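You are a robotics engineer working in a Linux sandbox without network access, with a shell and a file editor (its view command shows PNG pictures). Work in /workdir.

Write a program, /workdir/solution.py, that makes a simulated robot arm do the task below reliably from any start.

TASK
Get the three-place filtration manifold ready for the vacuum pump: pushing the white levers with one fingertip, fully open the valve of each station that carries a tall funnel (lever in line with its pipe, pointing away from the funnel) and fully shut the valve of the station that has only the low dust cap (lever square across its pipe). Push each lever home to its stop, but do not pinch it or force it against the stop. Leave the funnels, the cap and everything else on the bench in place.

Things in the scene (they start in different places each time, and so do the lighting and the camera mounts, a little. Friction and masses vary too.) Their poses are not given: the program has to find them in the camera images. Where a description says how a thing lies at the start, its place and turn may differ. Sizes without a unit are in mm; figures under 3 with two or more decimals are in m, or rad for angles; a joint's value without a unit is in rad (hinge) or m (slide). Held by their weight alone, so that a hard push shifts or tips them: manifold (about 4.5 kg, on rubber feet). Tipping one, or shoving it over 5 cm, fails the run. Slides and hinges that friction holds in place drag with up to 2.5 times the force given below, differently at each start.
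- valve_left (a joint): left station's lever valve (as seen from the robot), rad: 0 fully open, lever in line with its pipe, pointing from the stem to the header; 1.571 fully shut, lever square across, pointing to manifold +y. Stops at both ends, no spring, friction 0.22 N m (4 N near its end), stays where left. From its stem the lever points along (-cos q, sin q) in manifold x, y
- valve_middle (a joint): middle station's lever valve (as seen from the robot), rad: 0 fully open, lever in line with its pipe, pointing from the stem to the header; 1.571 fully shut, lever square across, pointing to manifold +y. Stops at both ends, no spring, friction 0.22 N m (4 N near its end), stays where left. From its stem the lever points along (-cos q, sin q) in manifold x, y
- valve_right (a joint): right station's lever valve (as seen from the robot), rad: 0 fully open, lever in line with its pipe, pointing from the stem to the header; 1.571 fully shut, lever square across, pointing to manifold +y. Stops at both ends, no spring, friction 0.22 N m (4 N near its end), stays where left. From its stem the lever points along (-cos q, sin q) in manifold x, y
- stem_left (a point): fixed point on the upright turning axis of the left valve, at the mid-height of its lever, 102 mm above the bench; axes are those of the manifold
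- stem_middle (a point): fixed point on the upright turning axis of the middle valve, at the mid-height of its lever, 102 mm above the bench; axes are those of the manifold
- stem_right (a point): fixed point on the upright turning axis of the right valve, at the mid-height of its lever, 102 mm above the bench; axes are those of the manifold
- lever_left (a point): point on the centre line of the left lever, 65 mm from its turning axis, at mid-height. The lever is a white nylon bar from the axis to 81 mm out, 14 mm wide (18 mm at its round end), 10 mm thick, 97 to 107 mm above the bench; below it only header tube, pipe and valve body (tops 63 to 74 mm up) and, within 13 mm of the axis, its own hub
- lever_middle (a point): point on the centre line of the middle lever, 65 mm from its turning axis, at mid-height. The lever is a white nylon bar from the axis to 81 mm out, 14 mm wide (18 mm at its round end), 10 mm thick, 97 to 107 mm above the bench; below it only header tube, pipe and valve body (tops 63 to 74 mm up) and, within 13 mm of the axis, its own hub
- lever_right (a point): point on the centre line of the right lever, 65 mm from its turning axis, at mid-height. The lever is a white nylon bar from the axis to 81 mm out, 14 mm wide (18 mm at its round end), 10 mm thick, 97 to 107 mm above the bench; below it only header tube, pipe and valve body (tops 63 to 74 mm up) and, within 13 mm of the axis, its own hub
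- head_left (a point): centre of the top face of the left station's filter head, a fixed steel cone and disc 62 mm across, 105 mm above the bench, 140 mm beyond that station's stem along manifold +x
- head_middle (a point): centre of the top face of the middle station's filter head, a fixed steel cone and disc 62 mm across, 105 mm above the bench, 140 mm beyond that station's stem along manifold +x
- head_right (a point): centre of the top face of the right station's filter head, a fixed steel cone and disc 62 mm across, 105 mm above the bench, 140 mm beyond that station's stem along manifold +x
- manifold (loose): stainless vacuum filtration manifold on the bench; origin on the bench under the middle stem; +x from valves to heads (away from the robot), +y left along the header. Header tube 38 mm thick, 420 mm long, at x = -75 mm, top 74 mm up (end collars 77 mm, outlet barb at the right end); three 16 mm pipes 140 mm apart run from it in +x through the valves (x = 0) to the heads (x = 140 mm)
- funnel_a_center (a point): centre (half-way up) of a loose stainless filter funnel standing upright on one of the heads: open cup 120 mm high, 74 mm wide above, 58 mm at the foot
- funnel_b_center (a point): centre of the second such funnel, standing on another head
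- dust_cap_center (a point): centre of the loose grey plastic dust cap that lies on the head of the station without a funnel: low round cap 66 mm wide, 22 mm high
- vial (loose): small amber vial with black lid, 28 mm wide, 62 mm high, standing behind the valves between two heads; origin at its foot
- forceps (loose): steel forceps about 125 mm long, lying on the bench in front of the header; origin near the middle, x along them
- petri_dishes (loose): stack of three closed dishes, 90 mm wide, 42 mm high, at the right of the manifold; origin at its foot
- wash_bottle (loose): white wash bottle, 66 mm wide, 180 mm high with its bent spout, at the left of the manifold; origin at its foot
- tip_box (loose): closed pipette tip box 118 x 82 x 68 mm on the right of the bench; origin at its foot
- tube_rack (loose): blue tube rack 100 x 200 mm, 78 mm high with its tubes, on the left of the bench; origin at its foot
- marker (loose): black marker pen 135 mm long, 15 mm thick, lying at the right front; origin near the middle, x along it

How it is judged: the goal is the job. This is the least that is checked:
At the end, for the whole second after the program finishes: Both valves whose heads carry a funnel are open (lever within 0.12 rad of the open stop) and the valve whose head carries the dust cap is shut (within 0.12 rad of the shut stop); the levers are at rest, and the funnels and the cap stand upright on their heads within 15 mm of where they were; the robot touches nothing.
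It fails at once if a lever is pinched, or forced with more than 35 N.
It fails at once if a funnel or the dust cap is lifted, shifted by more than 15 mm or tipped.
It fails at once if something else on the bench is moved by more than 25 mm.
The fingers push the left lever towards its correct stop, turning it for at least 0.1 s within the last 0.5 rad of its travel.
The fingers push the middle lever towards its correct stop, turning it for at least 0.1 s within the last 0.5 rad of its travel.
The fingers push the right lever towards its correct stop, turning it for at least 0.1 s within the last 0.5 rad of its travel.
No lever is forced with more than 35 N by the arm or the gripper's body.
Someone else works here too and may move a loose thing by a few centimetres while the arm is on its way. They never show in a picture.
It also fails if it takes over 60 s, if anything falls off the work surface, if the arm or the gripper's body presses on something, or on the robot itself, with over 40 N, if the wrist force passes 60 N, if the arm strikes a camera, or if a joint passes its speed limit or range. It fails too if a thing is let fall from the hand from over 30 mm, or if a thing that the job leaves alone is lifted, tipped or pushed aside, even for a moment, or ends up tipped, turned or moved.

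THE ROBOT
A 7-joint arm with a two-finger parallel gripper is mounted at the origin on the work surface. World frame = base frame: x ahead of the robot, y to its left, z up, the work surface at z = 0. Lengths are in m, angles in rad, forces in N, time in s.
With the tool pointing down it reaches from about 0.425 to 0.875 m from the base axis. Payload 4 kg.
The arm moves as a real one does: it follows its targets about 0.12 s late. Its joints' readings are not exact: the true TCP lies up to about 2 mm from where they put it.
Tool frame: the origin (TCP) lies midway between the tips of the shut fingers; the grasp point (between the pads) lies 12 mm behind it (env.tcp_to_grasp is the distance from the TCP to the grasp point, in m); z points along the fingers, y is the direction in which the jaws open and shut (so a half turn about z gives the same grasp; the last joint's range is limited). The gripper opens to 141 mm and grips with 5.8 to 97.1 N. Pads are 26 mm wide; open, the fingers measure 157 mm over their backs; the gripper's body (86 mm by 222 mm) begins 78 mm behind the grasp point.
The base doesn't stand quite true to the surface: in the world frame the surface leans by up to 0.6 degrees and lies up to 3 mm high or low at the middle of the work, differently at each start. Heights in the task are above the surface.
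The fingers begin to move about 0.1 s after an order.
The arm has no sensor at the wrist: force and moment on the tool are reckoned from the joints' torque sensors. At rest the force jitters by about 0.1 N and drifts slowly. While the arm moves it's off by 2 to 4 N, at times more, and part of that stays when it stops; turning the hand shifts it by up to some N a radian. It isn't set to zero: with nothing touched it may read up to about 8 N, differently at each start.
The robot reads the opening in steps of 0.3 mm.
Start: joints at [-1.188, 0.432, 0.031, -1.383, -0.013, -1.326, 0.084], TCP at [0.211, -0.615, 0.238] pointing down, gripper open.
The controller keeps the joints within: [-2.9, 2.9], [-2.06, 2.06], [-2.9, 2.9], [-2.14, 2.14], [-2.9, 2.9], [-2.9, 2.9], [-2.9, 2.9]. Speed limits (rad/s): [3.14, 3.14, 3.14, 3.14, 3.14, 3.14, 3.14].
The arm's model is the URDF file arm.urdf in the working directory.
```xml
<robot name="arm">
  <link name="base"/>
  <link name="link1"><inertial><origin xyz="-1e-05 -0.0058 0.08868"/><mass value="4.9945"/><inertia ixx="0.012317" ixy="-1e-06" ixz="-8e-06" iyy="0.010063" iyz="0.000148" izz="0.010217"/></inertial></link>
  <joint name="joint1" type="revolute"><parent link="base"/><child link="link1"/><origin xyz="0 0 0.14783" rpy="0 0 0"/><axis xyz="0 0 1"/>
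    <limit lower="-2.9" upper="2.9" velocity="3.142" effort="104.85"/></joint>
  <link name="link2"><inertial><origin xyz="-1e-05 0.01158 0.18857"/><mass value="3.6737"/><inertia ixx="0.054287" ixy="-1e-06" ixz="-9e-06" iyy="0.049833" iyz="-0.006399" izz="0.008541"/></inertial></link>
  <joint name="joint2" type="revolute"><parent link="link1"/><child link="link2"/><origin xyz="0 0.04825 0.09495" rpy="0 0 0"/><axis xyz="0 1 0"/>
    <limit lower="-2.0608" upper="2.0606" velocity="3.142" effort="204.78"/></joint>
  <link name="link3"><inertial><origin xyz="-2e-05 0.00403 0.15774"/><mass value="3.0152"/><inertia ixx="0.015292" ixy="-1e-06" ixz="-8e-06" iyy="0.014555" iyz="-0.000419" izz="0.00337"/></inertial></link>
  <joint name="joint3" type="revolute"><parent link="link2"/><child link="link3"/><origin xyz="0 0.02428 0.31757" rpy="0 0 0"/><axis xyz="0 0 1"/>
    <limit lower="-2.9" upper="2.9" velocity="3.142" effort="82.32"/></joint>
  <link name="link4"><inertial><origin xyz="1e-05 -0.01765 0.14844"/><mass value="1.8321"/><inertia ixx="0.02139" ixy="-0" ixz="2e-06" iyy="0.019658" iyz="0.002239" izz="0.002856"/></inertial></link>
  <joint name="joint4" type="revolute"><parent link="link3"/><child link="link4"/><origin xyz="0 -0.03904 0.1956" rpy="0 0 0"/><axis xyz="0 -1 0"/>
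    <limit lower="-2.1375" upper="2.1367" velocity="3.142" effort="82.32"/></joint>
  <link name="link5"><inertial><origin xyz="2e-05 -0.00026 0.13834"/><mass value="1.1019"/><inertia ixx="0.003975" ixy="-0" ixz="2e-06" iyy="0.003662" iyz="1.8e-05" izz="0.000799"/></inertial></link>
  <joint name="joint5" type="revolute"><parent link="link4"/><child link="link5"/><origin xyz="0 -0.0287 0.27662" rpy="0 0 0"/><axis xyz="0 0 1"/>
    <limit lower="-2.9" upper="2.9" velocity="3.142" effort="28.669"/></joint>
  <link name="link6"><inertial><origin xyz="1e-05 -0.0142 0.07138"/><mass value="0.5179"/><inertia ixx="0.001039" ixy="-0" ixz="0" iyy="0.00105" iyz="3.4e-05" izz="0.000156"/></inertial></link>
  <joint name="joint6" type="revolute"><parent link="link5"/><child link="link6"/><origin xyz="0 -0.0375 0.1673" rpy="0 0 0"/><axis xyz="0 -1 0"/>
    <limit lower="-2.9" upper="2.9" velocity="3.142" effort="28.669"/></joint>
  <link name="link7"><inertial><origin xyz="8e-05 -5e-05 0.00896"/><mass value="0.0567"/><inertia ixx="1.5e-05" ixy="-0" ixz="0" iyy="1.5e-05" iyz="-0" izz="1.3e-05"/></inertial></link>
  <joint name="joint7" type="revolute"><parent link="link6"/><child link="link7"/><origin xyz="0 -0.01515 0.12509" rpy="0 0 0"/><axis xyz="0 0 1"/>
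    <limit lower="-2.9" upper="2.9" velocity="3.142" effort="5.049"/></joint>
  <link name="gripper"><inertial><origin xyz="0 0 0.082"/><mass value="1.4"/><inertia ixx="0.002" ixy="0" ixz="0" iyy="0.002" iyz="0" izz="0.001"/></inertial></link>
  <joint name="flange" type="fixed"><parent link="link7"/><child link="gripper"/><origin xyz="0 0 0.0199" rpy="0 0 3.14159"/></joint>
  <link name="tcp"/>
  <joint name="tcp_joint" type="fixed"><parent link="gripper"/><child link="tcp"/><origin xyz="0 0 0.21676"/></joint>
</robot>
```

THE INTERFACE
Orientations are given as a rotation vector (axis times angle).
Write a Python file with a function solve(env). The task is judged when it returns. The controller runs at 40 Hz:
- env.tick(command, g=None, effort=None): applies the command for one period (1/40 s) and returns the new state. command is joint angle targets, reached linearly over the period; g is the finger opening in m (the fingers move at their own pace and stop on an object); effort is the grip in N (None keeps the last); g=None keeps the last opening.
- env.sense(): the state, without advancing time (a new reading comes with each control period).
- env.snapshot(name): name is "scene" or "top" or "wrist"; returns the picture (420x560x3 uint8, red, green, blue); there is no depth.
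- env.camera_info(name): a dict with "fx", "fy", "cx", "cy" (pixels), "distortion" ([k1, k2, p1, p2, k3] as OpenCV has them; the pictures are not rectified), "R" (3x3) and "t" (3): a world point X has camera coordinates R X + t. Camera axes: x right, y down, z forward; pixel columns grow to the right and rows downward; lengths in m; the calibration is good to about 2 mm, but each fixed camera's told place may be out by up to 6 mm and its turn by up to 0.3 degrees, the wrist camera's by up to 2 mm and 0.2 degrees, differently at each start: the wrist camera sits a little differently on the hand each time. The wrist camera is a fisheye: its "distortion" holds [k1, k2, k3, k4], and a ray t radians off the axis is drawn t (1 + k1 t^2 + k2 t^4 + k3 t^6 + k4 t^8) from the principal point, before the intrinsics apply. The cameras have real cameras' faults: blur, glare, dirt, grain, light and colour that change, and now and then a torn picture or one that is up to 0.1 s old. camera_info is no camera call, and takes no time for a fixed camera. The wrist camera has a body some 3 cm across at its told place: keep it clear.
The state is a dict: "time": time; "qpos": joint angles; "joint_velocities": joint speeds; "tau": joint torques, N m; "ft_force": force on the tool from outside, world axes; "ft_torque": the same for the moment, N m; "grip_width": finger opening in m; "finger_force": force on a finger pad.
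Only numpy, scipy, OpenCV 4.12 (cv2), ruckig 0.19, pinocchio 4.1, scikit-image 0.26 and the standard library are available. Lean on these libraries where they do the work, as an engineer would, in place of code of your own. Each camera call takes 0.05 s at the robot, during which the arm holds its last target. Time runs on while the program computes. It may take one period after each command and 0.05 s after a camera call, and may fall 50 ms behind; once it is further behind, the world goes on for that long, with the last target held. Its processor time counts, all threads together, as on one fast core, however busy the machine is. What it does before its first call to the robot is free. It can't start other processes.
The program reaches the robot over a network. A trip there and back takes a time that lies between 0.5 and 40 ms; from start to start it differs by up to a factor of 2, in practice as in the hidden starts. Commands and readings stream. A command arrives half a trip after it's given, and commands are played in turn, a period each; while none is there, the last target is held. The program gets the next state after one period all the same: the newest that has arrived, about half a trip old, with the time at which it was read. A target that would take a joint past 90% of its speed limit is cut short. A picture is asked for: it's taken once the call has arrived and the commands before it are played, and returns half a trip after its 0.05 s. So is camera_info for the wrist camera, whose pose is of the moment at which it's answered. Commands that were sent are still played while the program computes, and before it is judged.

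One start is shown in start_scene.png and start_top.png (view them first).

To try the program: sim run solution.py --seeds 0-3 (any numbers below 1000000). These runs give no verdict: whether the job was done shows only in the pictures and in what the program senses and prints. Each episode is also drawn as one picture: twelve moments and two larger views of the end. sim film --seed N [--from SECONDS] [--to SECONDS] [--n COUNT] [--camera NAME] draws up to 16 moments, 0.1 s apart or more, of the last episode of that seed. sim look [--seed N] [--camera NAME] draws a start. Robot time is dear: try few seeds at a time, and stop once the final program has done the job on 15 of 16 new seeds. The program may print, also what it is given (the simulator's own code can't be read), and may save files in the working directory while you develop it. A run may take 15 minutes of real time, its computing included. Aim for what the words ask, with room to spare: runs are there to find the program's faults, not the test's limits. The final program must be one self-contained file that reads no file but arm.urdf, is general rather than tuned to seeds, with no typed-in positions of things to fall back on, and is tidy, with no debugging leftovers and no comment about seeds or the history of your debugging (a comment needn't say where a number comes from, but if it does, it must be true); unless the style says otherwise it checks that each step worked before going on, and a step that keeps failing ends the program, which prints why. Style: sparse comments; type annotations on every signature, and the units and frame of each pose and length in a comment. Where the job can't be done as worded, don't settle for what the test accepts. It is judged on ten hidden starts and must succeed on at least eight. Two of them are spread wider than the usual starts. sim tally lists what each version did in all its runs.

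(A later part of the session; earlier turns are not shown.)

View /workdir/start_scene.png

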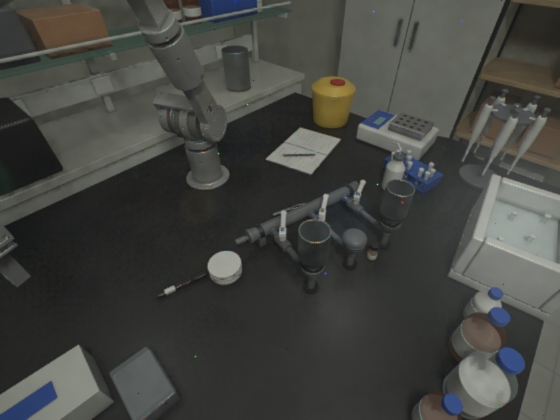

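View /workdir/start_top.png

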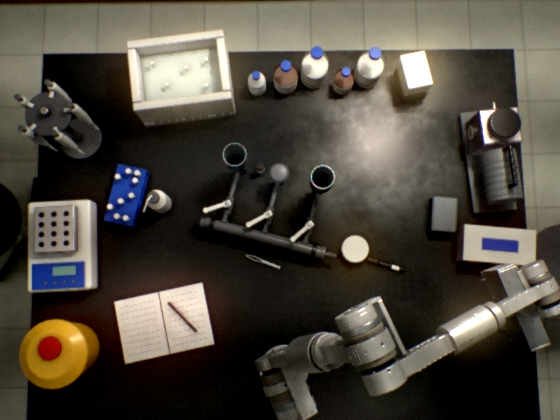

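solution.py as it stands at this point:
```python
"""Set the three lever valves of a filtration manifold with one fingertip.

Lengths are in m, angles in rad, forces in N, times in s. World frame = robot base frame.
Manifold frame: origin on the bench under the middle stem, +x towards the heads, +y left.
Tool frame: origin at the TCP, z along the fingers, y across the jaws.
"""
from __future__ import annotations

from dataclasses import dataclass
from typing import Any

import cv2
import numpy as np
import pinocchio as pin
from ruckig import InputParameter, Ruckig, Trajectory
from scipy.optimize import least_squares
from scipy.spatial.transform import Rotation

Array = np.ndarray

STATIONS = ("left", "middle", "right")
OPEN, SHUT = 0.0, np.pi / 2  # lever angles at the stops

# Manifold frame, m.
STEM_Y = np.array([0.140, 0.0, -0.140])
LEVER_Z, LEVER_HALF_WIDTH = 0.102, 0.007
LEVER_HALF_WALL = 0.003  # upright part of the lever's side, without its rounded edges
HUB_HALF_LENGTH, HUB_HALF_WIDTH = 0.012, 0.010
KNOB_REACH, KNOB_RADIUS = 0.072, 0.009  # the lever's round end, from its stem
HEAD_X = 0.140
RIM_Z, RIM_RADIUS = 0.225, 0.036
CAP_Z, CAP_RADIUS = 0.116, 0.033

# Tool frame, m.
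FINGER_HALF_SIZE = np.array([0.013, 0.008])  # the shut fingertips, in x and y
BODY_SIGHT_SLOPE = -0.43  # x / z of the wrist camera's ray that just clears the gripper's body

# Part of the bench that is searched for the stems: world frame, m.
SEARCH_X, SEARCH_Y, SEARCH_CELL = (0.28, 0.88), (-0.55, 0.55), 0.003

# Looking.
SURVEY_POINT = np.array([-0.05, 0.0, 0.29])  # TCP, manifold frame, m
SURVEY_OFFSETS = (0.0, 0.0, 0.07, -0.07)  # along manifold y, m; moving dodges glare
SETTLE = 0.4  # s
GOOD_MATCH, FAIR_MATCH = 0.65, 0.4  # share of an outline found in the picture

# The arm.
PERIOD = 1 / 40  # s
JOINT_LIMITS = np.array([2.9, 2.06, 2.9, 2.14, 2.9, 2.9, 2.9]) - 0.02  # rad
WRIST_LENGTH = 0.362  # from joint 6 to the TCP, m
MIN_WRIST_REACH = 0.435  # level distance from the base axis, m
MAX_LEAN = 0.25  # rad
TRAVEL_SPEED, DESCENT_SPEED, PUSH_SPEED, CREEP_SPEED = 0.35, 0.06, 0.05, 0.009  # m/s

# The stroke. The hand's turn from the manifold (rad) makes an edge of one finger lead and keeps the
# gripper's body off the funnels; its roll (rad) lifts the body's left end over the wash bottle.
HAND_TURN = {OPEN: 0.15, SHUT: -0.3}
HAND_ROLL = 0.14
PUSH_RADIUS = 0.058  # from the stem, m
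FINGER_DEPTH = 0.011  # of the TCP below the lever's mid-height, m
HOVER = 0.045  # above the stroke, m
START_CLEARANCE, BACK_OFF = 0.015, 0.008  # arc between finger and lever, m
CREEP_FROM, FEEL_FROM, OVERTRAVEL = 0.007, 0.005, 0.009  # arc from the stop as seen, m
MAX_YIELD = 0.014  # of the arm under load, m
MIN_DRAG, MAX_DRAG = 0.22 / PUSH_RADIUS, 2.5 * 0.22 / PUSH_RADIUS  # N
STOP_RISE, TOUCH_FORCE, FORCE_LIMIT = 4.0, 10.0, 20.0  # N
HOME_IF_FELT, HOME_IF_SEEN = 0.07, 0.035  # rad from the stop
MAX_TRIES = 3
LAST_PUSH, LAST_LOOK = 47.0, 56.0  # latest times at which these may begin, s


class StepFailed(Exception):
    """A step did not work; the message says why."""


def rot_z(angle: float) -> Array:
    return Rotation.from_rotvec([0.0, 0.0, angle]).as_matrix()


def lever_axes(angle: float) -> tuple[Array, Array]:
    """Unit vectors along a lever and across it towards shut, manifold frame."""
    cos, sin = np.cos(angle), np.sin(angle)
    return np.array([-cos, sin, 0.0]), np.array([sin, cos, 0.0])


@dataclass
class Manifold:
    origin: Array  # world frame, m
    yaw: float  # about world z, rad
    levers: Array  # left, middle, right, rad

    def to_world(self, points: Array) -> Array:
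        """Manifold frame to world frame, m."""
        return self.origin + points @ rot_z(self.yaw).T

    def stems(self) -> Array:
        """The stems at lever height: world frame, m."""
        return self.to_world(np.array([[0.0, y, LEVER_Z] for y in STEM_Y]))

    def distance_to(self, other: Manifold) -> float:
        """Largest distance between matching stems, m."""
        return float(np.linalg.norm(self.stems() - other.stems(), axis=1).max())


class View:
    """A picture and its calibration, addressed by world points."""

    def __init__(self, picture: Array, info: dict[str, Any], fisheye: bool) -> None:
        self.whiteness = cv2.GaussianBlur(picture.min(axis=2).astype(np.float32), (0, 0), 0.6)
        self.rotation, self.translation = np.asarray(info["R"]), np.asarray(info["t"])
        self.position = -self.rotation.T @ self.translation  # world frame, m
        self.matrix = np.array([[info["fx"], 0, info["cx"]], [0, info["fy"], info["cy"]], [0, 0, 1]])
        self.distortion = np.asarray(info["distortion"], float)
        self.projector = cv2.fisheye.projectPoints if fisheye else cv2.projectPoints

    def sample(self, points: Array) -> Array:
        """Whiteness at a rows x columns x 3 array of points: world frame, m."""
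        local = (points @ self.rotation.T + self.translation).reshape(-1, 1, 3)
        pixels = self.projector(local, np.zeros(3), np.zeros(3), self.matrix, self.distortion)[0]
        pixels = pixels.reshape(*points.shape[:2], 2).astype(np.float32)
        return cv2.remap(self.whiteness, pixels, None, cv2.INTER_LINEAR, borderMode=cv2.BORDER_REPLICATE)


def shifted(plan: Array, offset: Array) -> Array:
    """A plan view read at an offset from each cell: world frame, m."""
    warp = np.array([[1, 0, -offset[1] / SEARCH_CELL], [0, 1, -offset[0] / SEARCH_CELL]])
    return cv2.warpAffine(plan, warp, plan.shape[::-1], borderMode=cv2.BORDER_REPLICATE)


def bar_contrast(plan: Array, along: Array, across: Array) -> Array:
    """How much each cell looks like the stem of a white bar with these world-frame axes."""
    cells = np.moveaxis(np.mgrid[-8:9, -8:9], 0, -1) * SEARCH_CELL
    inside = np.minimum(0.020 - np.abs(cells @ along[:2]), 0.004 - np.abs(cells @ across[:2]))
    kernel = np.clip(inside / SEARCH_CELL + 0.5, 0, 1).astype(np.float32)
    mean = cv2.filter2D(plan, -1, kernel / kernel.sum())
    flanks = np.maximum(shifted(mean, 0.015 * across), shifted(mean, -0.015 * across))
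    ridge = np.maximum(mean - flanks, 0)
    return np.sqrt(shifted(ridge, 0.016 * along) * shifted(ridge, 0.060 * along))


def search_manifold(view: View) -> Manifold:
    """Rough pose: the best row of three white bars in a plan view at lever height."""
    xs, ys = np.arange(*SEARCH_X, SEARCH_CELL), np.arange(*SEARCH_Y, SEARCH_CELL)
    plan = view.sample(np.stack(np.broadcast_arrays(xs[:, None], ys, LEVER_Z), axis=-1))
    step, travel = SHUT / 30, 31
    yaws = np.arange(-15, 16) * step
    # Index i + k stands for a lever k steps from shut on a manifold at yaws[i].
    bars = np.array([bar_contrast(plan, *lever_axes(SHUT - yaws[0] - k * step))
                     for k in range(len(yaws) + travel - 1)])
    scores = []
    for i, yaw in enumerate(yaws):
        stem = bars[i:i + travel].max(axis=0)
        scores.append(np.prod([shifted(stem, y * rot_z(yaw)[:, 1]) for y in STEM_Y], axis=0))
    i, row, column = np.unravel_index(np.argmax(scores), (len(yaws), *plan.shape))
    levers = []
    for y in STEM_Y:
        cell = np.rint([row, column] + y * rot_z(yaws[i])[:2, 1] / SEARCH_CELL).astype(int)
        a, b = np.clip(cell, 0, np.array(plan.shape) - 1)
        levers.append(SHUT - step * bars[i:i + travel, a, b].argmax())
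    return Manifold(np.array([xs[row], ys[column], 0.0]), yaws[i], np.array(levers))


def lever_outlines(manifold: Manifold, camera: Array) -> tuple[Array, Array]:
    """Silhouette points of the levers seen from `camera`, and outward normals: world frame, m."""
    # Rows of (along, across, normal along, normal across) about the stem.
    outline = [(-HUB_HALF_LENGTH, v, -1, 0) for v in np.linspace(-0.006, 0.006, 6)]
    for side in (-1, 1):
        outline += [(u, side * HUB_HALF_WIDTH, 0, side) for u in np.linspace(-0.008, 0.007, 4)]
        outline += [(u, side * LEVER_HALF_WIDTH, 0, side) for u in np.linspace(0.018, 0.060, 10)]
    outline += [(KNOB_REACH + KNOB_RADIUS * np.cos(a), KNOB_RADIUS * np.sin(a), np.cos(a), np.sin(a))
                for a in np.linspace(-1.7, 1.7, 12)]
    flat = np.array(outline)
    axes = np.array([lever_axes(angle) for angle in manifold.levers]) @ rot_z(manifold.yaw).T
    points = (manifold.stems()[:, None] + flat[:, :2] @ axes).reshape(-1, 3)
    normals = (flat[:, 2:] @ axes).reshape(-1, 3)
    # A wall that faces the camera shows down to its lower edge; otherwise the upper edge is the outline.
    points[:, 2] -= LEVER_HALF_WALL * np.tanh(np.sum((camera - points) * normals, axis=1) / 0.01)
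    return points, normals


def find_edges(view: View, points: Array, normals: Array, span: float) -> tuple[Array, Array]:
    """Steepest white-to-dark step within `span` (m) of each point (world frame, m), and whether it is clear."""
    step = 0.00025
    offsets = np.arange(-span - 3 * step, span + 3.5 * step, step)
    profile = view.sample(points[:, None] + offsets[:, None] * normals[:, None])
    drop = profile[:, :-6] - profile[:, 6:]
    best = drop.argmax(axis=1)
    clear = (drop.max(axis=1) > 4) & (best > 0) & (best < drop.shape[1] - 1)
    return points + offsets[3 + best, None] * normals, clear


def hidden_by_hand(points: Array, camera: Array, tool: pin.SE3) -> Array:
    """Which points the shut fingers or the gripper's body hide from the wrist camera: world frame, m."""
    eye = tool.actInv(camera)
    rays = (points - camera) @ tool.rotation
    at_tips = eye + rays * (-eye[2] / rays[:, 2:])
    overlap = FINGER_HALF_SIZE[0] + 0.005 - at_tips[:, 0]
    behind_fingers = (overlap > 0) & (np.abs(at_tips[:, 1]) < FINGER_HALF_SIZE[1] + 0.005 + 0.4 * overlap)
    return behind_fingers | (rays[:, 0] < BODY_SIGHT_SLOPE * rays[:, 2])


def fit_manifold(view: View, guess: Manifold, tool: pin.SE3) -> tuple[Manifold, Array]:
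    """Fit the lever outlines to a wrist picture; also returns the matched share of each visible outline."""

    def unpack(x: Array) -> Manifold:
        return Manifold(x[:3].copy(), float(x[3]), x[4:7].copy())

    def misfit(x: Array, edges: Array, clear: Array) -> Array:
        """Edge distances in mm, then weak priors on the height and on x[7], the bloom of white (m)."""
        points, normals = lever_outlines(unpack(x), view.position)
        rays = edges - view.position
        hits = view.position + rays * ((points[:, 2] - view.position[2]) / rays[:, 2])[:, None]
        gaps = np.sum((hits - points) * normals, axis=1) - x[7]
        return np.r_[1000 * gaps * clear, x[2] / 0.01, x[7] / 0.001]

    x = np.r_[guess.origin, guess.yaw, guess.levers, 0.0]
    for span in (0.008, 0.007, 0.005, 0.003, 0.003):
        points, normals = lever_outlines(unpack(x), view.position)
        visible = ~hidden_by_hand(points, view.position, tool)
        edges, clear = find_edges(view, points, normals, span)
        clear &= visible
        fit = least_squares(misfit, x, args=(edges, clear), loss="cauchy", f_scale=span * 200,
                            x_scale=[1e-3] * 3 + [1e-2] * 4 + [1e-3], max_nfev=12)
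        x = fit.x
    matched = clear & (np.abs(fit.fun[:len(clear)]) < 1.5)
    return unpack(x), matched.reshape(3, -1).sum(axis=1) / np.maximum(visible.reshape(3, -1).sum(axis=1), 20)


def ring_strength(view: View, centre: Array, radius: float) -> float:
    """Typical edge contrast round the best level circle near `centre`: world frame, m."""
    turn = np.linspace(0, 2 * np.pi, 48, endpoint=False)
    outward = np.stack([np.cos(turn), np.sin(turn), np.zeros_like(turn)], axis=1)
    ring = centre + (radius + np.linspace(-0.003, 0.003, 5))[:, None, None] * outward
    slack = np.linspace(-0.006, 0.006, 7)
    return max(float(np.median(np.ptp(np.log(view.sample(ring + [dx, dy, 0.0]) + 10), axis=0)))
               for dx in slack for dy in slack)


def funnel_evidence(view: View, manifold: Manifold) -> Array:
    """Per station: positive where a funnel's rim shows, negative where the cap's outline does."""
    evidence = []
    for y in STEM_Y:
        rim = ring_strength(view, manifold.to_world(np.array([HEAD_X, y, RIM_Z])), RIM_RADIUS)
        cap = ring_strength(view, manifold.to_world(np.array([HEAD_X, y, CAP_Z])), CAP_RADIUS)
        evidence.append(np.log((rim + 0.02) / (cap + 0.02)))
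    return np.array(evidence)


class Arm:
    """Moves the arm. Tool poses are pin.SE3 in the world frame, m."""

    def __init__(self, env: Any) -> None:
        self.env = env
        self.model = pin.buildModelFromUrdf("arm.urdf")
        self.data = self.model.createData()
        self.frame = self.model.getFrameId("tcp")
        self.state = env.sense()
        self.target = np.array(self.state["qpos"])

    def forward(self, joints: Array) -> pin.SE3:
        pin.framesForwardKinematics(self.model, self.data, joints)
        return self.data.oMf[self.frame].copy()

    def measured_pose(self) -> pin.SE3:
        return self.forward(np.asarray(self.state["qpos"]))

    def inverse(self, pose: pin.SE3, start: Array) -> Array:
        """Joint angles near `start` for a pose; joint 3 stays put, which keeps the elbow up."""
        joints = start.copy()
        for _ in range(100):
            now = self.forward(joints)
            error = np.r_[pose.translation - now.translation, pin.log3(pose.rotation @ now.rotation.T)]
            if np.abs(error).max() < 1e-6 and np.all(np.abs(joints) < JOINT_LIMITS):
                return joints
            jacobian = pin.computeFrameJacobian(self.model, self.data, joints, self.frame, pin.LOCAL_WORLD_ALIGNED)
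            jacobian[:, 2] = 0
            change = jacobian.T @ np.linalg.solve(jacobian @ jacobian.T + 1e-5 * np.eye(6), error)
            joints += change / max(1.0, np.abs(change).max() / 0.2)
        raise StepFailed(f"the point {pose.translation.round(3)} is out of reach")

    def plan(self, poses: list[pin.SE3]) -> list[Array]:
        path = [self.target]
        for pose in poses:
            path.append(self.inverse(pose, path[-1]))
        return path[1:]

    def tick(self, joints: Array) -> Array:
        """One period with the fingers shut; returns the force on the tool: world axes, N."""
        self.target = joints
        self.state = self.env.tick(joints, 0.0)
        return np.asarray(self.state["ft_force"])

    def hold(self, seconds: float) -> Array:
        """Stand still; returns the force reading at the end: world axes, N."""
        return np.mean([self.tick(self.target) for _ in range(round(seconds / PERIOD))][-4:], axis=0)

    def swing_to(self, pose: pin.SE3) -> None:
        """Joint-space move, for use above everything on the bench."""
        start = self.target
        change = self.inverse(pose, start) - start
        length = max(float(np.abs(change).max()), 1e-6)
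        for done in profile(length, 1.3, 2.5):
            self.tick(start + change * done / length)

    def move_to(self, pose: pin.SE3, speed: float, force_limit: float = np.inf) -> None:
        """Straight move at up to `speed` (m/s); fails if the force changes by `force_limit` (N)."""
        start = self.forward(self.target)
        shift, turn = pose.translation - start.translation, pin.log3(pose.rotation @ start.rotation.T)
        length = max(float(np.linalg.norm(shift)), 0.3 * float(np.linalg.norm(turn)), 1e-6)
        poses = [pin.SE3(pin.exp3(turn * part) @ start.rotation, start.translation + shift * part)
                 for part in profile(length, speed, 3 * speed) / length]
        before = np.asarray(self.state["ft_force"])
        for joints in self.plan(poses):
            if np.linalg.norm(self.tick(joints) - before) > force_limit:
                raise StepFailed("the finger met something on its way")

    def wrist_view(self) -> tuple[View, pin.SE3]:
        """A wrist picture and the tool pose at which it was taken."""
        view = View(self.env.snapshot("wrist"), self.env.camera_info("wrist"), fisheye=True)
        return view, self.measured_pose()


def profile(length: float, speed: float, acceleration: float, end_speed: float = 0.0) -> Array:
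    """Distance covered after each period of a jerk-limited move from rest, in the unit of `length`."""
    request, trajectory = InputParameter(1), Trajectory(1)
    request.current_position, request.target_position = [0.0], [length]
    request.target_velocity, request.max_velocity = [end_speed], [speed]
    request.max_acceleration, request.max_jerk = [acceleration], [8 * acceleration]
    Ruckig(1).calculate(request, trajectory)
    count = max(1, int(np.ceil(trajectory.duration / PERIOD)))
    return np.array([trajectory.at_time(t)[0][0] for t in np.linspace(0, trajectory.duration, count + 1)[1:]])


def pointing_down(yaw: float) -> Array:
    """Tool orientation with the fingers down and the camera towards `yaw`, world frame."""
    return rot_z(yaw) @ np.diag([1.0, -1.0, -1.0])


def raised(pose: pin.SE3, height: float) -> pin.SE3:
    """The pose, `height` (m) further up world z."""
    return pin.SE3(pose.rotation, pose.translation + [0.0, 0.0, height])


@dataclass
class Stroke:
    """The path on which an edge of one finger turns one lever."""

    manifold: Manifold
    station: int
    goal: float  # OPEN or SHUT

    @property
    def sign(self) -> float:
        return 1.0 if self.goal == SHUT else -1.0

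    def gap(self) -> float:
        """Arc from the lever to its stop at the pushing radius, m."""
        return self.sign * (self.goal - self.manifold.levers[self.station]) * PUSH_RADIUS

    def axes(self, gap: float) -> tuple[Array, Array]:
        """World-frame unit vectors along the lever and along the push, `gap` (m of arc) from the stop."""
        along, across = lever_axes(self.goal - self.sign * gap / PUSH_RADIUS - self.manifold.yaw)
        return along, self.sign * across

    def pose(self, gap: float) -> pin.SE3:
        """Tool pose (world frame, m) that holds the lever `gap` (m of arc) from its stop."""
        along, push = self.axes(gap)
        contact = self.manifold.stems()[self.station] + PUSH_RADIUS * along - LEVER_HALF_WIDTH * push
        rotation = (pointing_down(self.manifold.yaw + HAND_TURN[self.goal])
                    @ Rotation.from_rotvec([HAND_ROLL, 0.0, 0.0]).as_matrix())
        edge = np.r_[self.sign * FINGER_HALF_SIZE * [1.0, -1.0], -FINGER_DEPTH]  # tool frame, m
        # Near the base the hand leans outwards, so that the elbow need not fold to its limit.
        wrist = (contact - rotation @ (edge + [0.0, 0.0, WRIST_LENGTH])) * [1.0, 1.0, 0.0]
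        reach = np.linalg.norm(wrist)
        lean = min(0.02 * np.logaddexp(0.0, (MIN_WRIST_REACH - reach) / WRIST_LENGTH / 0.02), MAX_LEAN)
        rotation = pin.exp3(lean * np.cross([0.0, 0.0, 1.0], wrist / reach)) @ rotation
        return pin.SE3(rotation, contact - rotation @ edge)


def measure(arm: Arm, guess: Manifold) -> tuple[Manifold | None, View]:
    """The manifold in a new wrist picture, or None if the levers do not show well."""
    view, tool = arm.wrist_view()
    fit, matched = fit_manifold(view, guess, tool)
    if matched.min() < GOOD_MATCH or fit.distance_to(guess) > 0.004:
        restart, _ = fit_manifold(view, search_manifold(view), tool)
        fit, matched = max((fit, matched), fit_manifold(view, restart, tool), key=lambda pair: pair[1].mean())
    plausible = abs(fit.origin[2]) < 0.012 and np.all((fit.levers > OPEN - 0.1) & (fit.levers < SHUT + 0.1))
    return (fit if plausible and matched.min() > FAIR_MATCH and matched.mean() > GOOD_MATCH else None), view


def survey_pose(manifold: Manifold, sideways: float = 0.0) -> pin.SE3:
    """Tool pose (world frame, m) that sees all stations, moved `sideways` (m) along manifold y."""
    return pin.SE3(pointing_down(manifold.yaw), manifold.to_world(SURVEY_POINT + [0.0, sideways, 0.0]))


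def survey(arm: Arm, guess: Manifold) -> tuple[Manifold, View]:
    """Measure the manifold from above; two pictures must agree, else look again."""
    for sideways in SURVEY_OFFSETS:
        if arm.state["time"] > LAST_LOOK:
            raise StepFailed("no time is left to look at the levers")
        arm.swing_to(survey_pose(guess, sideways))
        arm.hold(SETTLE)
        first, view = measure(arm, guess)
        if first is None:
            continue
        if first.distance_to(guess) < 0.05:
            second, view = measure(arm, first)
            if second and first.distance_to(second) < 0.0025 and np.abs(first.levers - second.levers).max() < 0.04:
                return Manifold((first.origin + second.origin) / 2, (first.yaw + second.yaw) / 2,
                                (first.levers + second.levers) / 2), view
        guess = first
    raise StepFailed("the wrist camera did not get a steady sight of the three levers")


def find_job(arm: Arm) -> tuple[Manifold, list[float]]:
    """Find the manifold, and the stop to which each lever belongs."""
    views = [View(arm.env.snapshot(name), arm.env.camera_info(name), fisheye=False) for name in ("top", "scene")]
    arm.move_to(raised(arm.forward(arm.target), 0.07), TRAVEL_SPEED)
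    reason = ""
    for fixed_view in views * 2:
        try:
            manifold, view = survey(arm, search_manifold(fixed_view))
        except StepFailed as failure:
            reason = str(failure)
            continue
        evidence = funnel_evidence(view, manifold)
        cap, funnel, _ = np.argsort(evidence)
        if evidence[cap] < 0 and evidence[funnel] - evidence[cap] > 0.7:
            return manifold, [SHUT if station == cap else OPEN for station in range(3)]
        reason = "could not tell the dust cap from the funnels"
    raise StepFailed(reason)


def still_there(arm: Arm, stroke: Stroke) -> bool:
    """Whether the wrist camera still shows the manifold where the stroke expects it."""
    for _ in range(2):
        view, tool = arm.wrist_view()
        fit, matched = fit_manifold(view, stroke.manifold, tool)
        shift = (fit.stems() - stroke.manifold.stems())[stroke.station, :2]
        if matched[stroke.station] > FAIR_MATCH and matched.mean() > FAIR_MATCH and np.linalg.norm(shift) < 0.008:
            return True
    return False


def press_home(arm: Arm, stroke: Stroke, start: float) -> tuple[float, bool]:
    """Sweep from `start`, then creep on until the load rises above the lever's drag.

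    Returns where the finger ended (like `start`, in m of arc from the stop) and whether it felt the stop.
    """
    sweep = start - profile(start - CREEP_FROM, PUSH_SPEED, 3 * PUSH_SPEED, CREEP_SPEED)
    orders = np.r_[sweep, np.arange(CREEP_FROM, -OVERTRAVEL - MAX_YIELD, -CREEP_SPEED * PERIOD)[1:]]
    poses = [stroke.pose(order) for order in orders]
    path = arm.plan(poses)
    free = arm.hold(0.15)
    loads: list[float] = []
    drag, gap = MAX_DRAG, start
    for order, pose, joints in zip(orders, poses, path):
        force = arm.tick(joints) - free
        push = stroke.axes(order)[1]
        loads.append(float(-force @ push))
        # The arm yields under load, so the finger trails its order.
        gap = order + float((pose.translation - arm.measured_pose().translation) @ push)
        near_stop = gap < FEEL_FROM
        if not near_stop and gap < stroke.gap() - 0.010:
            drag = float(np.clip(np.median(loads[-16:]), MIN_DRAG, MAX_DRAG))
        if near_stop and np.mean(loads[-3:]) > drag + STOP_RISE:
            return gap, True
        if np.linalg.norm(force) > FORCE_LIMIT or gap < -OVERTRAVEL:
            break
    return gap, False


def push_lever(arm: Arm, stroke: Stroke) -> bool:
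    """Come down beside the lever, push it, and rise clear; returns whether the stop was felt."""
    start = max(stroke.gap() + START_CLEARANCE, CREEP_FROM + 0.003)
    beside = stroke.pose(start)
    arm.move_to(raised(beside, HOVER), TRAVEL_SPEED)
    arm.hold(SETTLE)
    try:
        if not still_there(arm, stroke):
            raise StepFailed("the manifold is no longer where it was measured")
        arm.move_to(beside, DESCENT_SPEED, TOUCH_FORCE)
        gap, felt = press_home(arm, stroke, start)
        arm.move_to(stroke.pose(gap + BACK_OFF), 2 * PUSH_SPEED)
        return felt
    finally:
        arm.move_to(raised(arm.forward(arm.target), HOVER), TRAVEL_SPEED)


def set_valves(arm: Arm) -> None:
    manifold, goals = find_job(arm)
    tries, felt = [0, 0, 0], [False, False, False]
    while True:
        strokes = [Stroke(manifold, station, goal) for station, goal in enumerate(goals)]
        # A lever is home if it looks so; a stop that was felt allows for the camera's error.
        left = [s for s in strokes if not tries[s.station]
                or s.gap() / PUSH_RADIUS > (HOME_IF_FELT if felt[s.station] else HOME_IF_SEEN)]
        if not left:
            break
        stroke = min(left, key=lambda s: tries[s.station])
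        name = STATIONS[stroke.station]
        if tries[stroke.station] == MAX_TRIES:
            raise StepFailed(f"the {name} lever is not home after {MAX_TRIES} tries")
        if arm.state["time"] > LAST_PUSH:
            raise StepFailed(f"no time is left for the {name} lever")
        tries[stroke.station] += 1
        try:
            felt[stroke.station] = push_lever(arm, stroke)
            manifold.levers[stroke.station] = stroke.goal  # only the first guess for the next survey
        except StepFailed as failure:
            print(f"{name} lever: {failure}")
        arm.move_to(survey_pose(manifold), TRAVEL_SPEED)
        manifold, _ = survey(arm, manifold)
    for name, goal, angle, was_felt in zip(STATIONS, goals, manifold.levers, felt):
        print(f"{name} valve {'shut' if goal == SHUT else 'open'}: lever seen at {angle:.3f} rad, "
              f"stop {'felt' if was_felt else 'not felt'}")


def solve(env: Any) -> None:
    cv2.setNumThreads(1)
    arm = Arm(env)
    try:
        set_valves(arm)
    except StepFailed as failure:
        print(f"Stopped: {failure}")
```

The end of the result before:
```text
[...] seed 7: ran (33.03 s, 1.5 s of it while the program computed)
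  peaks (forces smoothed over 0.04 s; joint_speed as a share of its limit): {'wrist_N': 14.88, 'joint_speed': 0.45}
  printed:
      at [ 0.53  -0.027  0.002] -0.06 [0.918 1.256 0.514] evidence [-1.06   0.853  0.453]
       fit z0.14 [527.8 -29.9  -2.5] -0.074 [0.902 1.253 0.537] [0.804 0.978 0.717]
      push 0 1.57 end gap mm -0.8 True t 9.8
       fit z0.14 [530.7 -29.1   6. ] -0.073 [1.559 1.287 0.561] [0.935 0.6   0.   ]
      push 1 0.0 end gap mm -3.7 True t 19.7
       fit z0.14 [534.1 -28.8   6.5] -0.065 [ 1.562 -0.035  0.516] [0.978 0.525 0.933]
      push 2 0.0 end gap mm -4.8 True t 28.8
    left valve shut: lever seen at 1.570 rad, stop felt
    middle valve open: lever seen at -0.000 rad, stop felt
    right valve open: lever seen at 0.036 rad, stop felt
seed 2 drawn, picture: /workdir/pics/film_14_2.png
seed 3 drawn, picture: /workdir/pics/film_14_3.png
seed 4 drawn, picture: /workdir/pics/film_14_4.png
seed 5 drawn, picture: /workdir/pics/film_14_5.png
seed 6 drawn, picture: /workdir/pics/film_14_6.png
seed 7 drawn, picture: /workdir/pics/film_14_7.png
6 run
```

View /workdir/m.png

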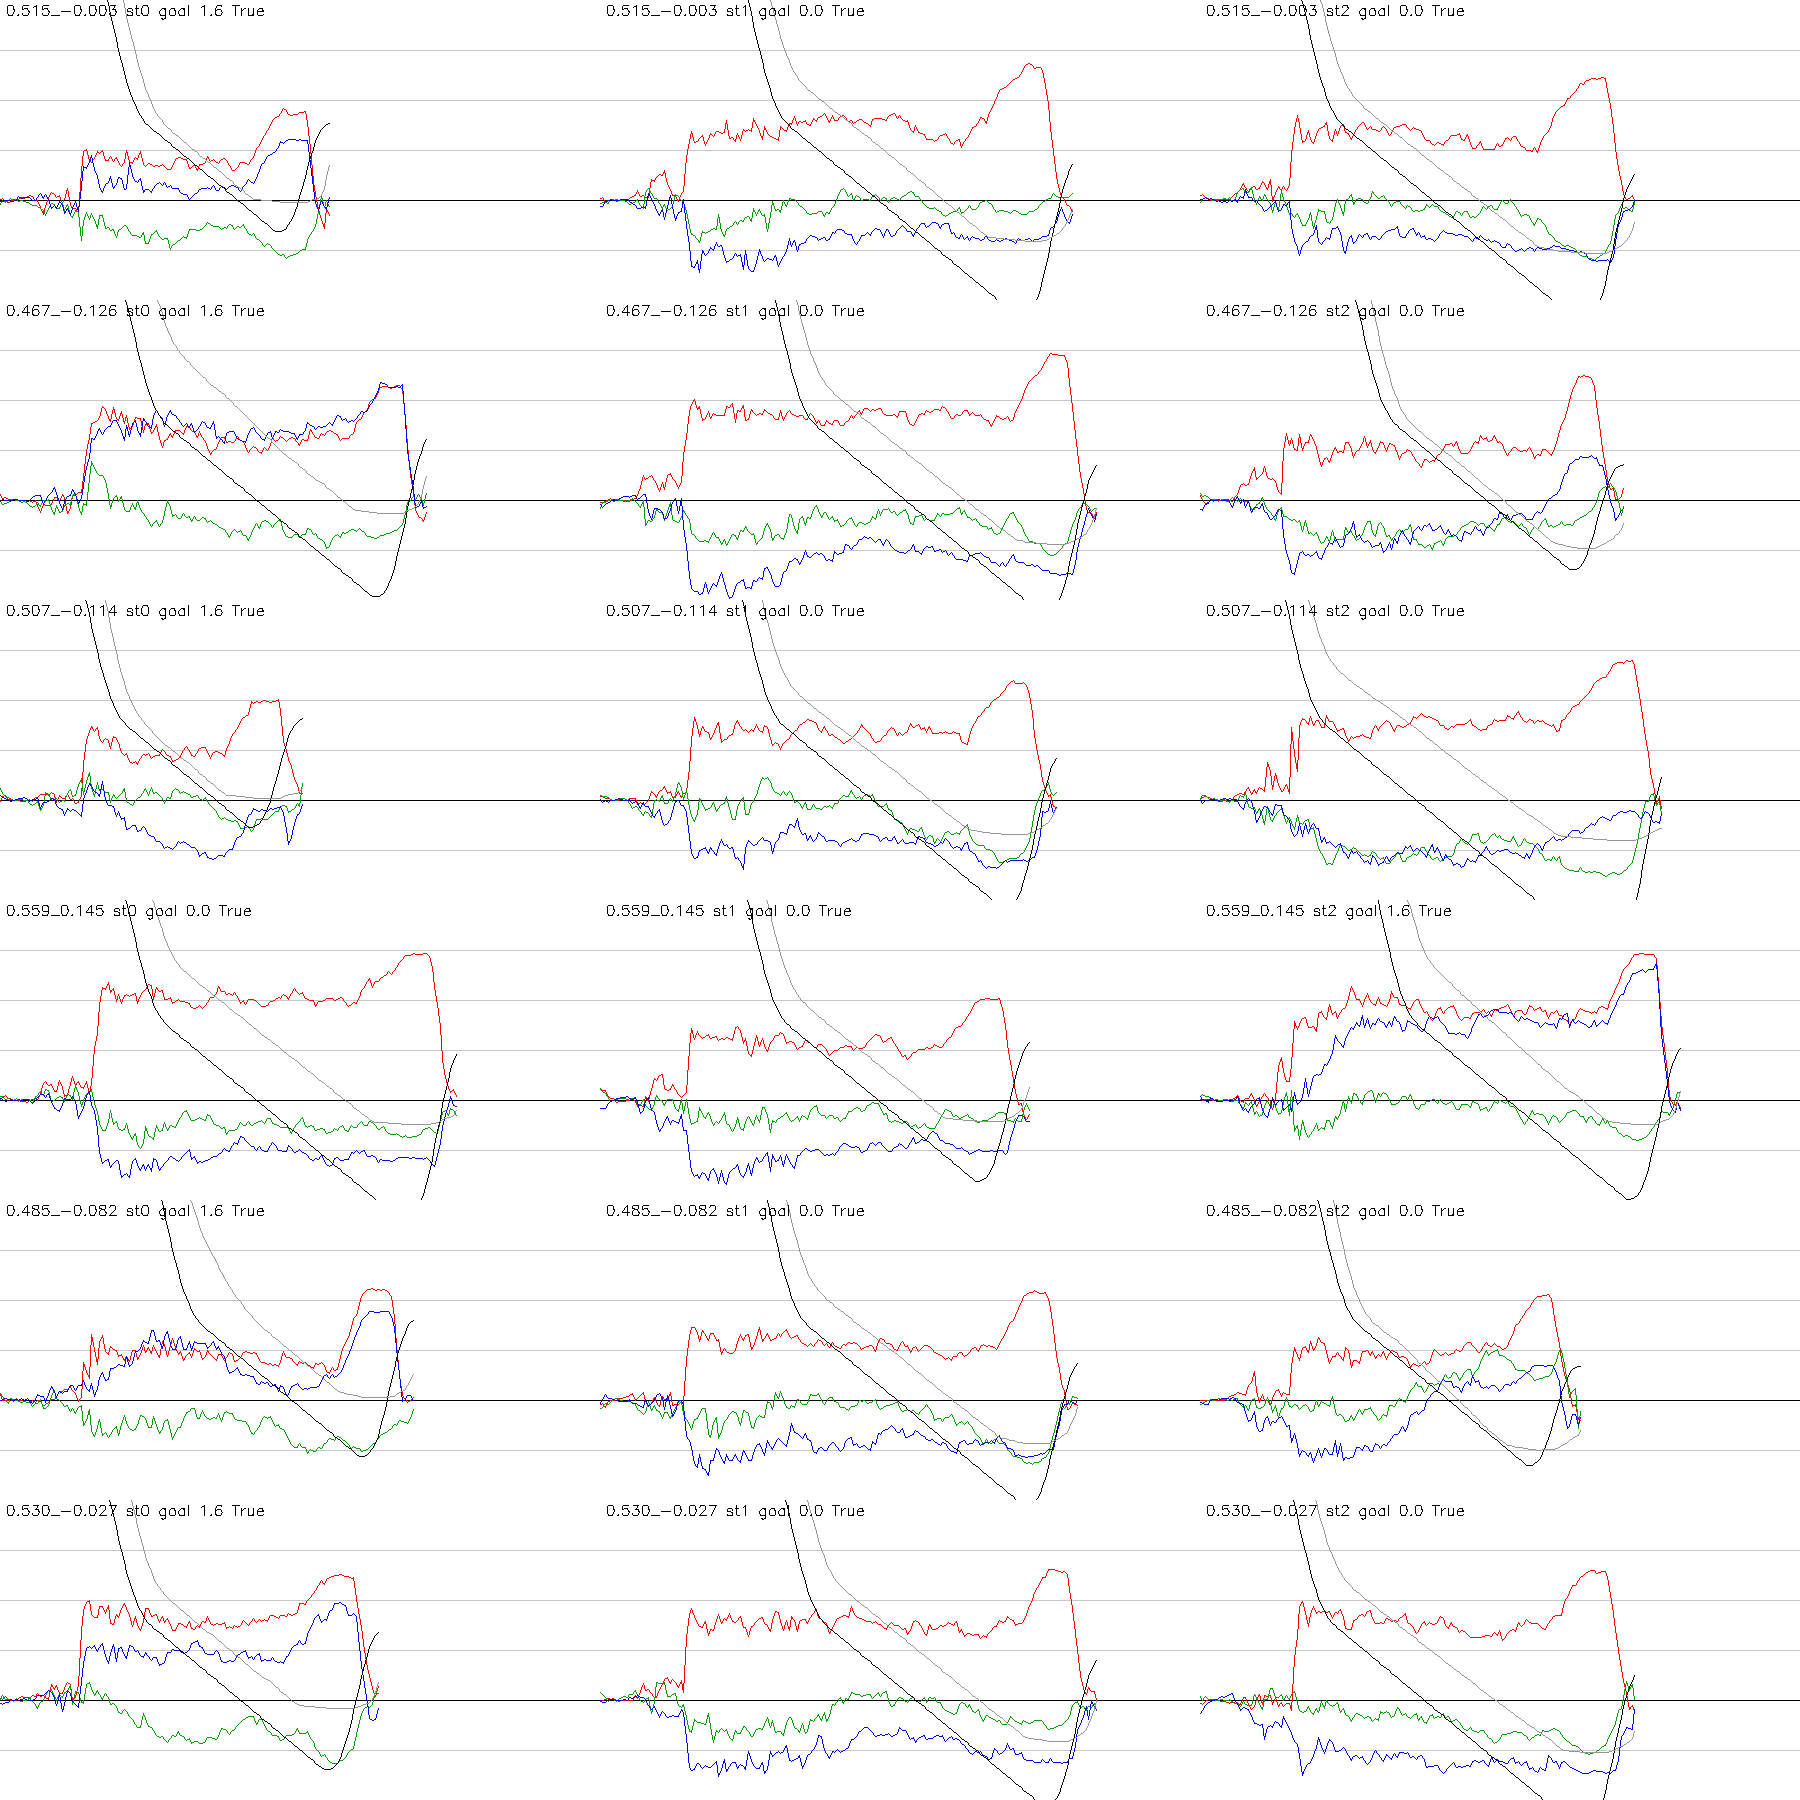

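```bash
cd /workdir; python3 - <<'E'
s=open('solution.py').read()
def rep(a,b):
    global s
    assert a in s,a
    s=s.replace(a,b)
rep("""        if matched[stroke.station] > FAIR_MATCH and matched.mean() > FAIR_MATCH and np.linalg.norm(shift) < 0.008:
""","""        best_two = np.sort(matched)[1:].mean()  # the hand may hide the third lever
        if matched[stroke.station] > FAIR_MATCH and best_two > 0.55 and np.linalg.norm(shift) < 0.009:
""")
rep("0.007, 0.005, 0.009  #","0.007, 0.005, 0.012  #")
rep("4.0, 10.0, 20.0","4.0, 10.0, 22.0")
rep("def push_lever(arm: Arm, stroke: Stroke)","def push_lever(arm: Arm, stroke: Stroke, look_first: bool)")
rep("if not still_there(arm, stroke)","if look_first and not still_there(arm, stroke)")
rep("            felt[stroke.station] = push_lever(arm, stroke)","            # The close view is partly hidden, so it may call off a push only once.\n            felt[stroke.station] = push_lever(arm, stroke, look_first=tries[stroke.station] == 1)")
rep("        left = [s for","        pending = [s for");rep("                or s.gap()","                   or s.gap()");rep("if not left:","if not pending:");rep("min(left,","min(pending,")
open('solution.py','w').write(s)
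E
(cat solution.py; echo VERBOSE=0; cat dev/wrap.py; cat <<'E'
_fj=find_job
def find_job(arm):
    m,g=_fj(arm);a=m.origin[0]*3000;m.origin+=.025*np.array([np.cos(a),np.sin(a),0]);print('  injected',m.origin);return m,g
_ph2=press_home;_n=[0]
def press_home(arm,st,start):
    global OVERTRAVEL
    _n[0]+=1;OVERTRAVEL=-.005 if _n[0]==2 else .012
    return _ph2(arm,st,start)
E
) > dev/inj.py; sim run dev/inj.py --seeds 8-10
```

```text
seed 8: ran (51.43 s, 3.93 s of it while the program computed)
  peaks (forces smoothed over 0.04 s; joint_speed as a share of its limit): {'wrist_N': 17.14, 'joint_speed': 0.45}
  printed:
      at [ 0.489  0.104 -0.001] -0.09 [0.885 0.889 0.927] evidence [-2.195  1.394  0.665]
      injected [ 0.475  0.125 -0.001]
       fit z0.13 [477.8 116.4  -5.3] -0.085 [0.882 0.844 0.831] [0.522 0.609 0.413]
      push 0 1.57 end gap mm -8.4 True t 11.2
       fit z0.14 [488.4 101.5   2.3] -0.105 [1.467 0.937 0.925] [0.891 0.889 0.25 ]
      push 1 0.0 end gap mm 4.9 False t 20.0
       fit z0.14 [491.7 101.1   2.8] -0.098 [1.474 0.088 0.977] [0.957 0.903 0.923]
      push 2 0.0 end gap mm -3.3 True t 29.0
      push 0 1.57 end gap mm -0.9 True t 38.0
      push 1 0.0 end gap mm -3.5 True t 47.3
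    left valve shut: lever seen at 1.568 rad, stop felt
    middle valve open: lever seen at -0.010 rad, stop felt
    right valve open: lever seen at 0.001 rad, stop felt
seed 9: ran (50.14 s, 4.53 s of it while the program computed)
  peaks (forces smoothed over 0.04 s; joint_speed as a share of its limit): {'wrist_N': 20.3, 'joint_speed': 0.44}
  printed:
      at [ 0.483 -0.138  0.   ] -0.35 [0.983 0.592 1.021] evidence [ 0.93   1.3   -1.748]
      injected [ 0.458 -0.143  0.   ]
       fit z0.14 [ 469.6 -142.9    6.9] -0.307 [0.863 0.342 1.021] [0.292 0.15  0.   ]
       fit z0.14 [ 471.1 -144.8    3.3] -0.307 [0.869 0.277 1.021] [0.292 0.2   0.   ]
    left lever: the manifold is no longer where it was measured
       fit z0.14 [ 480.7 -139.1    0.1] -0.354 [0.981 0.625 1.035] [0.957 0.786 0.9  ]
      push 1 0.0 end gap mm -2.1 True t 21.5
       fit z0.14 [ 483.3 -142.     6.6] -0.338 [ 0.952 -0.064  1.029] [0.815 0.694 1.   ]
      push 2 1.57 end gap mm 5.0 False t 28.8
      push 0 0.0 end gap mm -2.0 True t 37.6
      push 2 1.57 end gap mm -3.9 True t 46.0
    left valve open: lever seen at -0.007 rad, stop felt
    middle valve open: lever seen at -0.002 rad, stop felt
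    right valve shut: lever seen at 1.564 rad, stop felt
seed 10: ran (45.08 s, 2.34 s of it while the program computed)
  peaks (forces smoothed over 0.04 s; joint_speed as a share of its limit): {'wrist_N': 16.05, 'joint_speed': 0.45}
  printed:
      at [ 0.528  0.054 -0.   ] -0.41 [0.449 1.184 0.53 ] evidence [-2.138  0.735  0.487]
      injected [ 0.553  0.052 -0.   ]
       fit z0.14 [546.6  45.2 -19.1] -0.382 [0.719 1.19  0.513] [0.283 0.109 0.283]
       fit z0.14 [552.5  45.5   0.6] -0.438 [0.497 1.057 0.566] [0.217 0.109 0.304]
    left lever: the manifold is no longer where it was measured
       fit z0.14 [527.   53.1   1.4] -0.413 [0.449 1.196 0.399] [1.  0.7 0. ]
      push 1 0.0 end gap mm -3.7 True t 15.4
       fit z0.14 [530.4  50.6   2.7] -0.408 [0.456 0.004 0.539] [0.826 0.976 0.969]
      push 2 0.0 end gap mm 4.9 False t 22.9
      push 0 1.57 end gap mm -3.2 True t 32.4
      push 2 0.0 end gap mm -4.7 True t 40.9
    left valve shut: lever seen at 1.579 rad, stop felt
    middle valve open: lever seen at -0.003 rad, stop felt
    right valve open: lever seen at 0.005 rad, stop felt
seed 8 drawn, picture: /workdir/pics/film_17_8.png
seed 9 drawn, picture: /workdir/pics/film_17_9.png
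seed 10 drawn, picture: /workdir/pics/film_17_10.png
3 run
```

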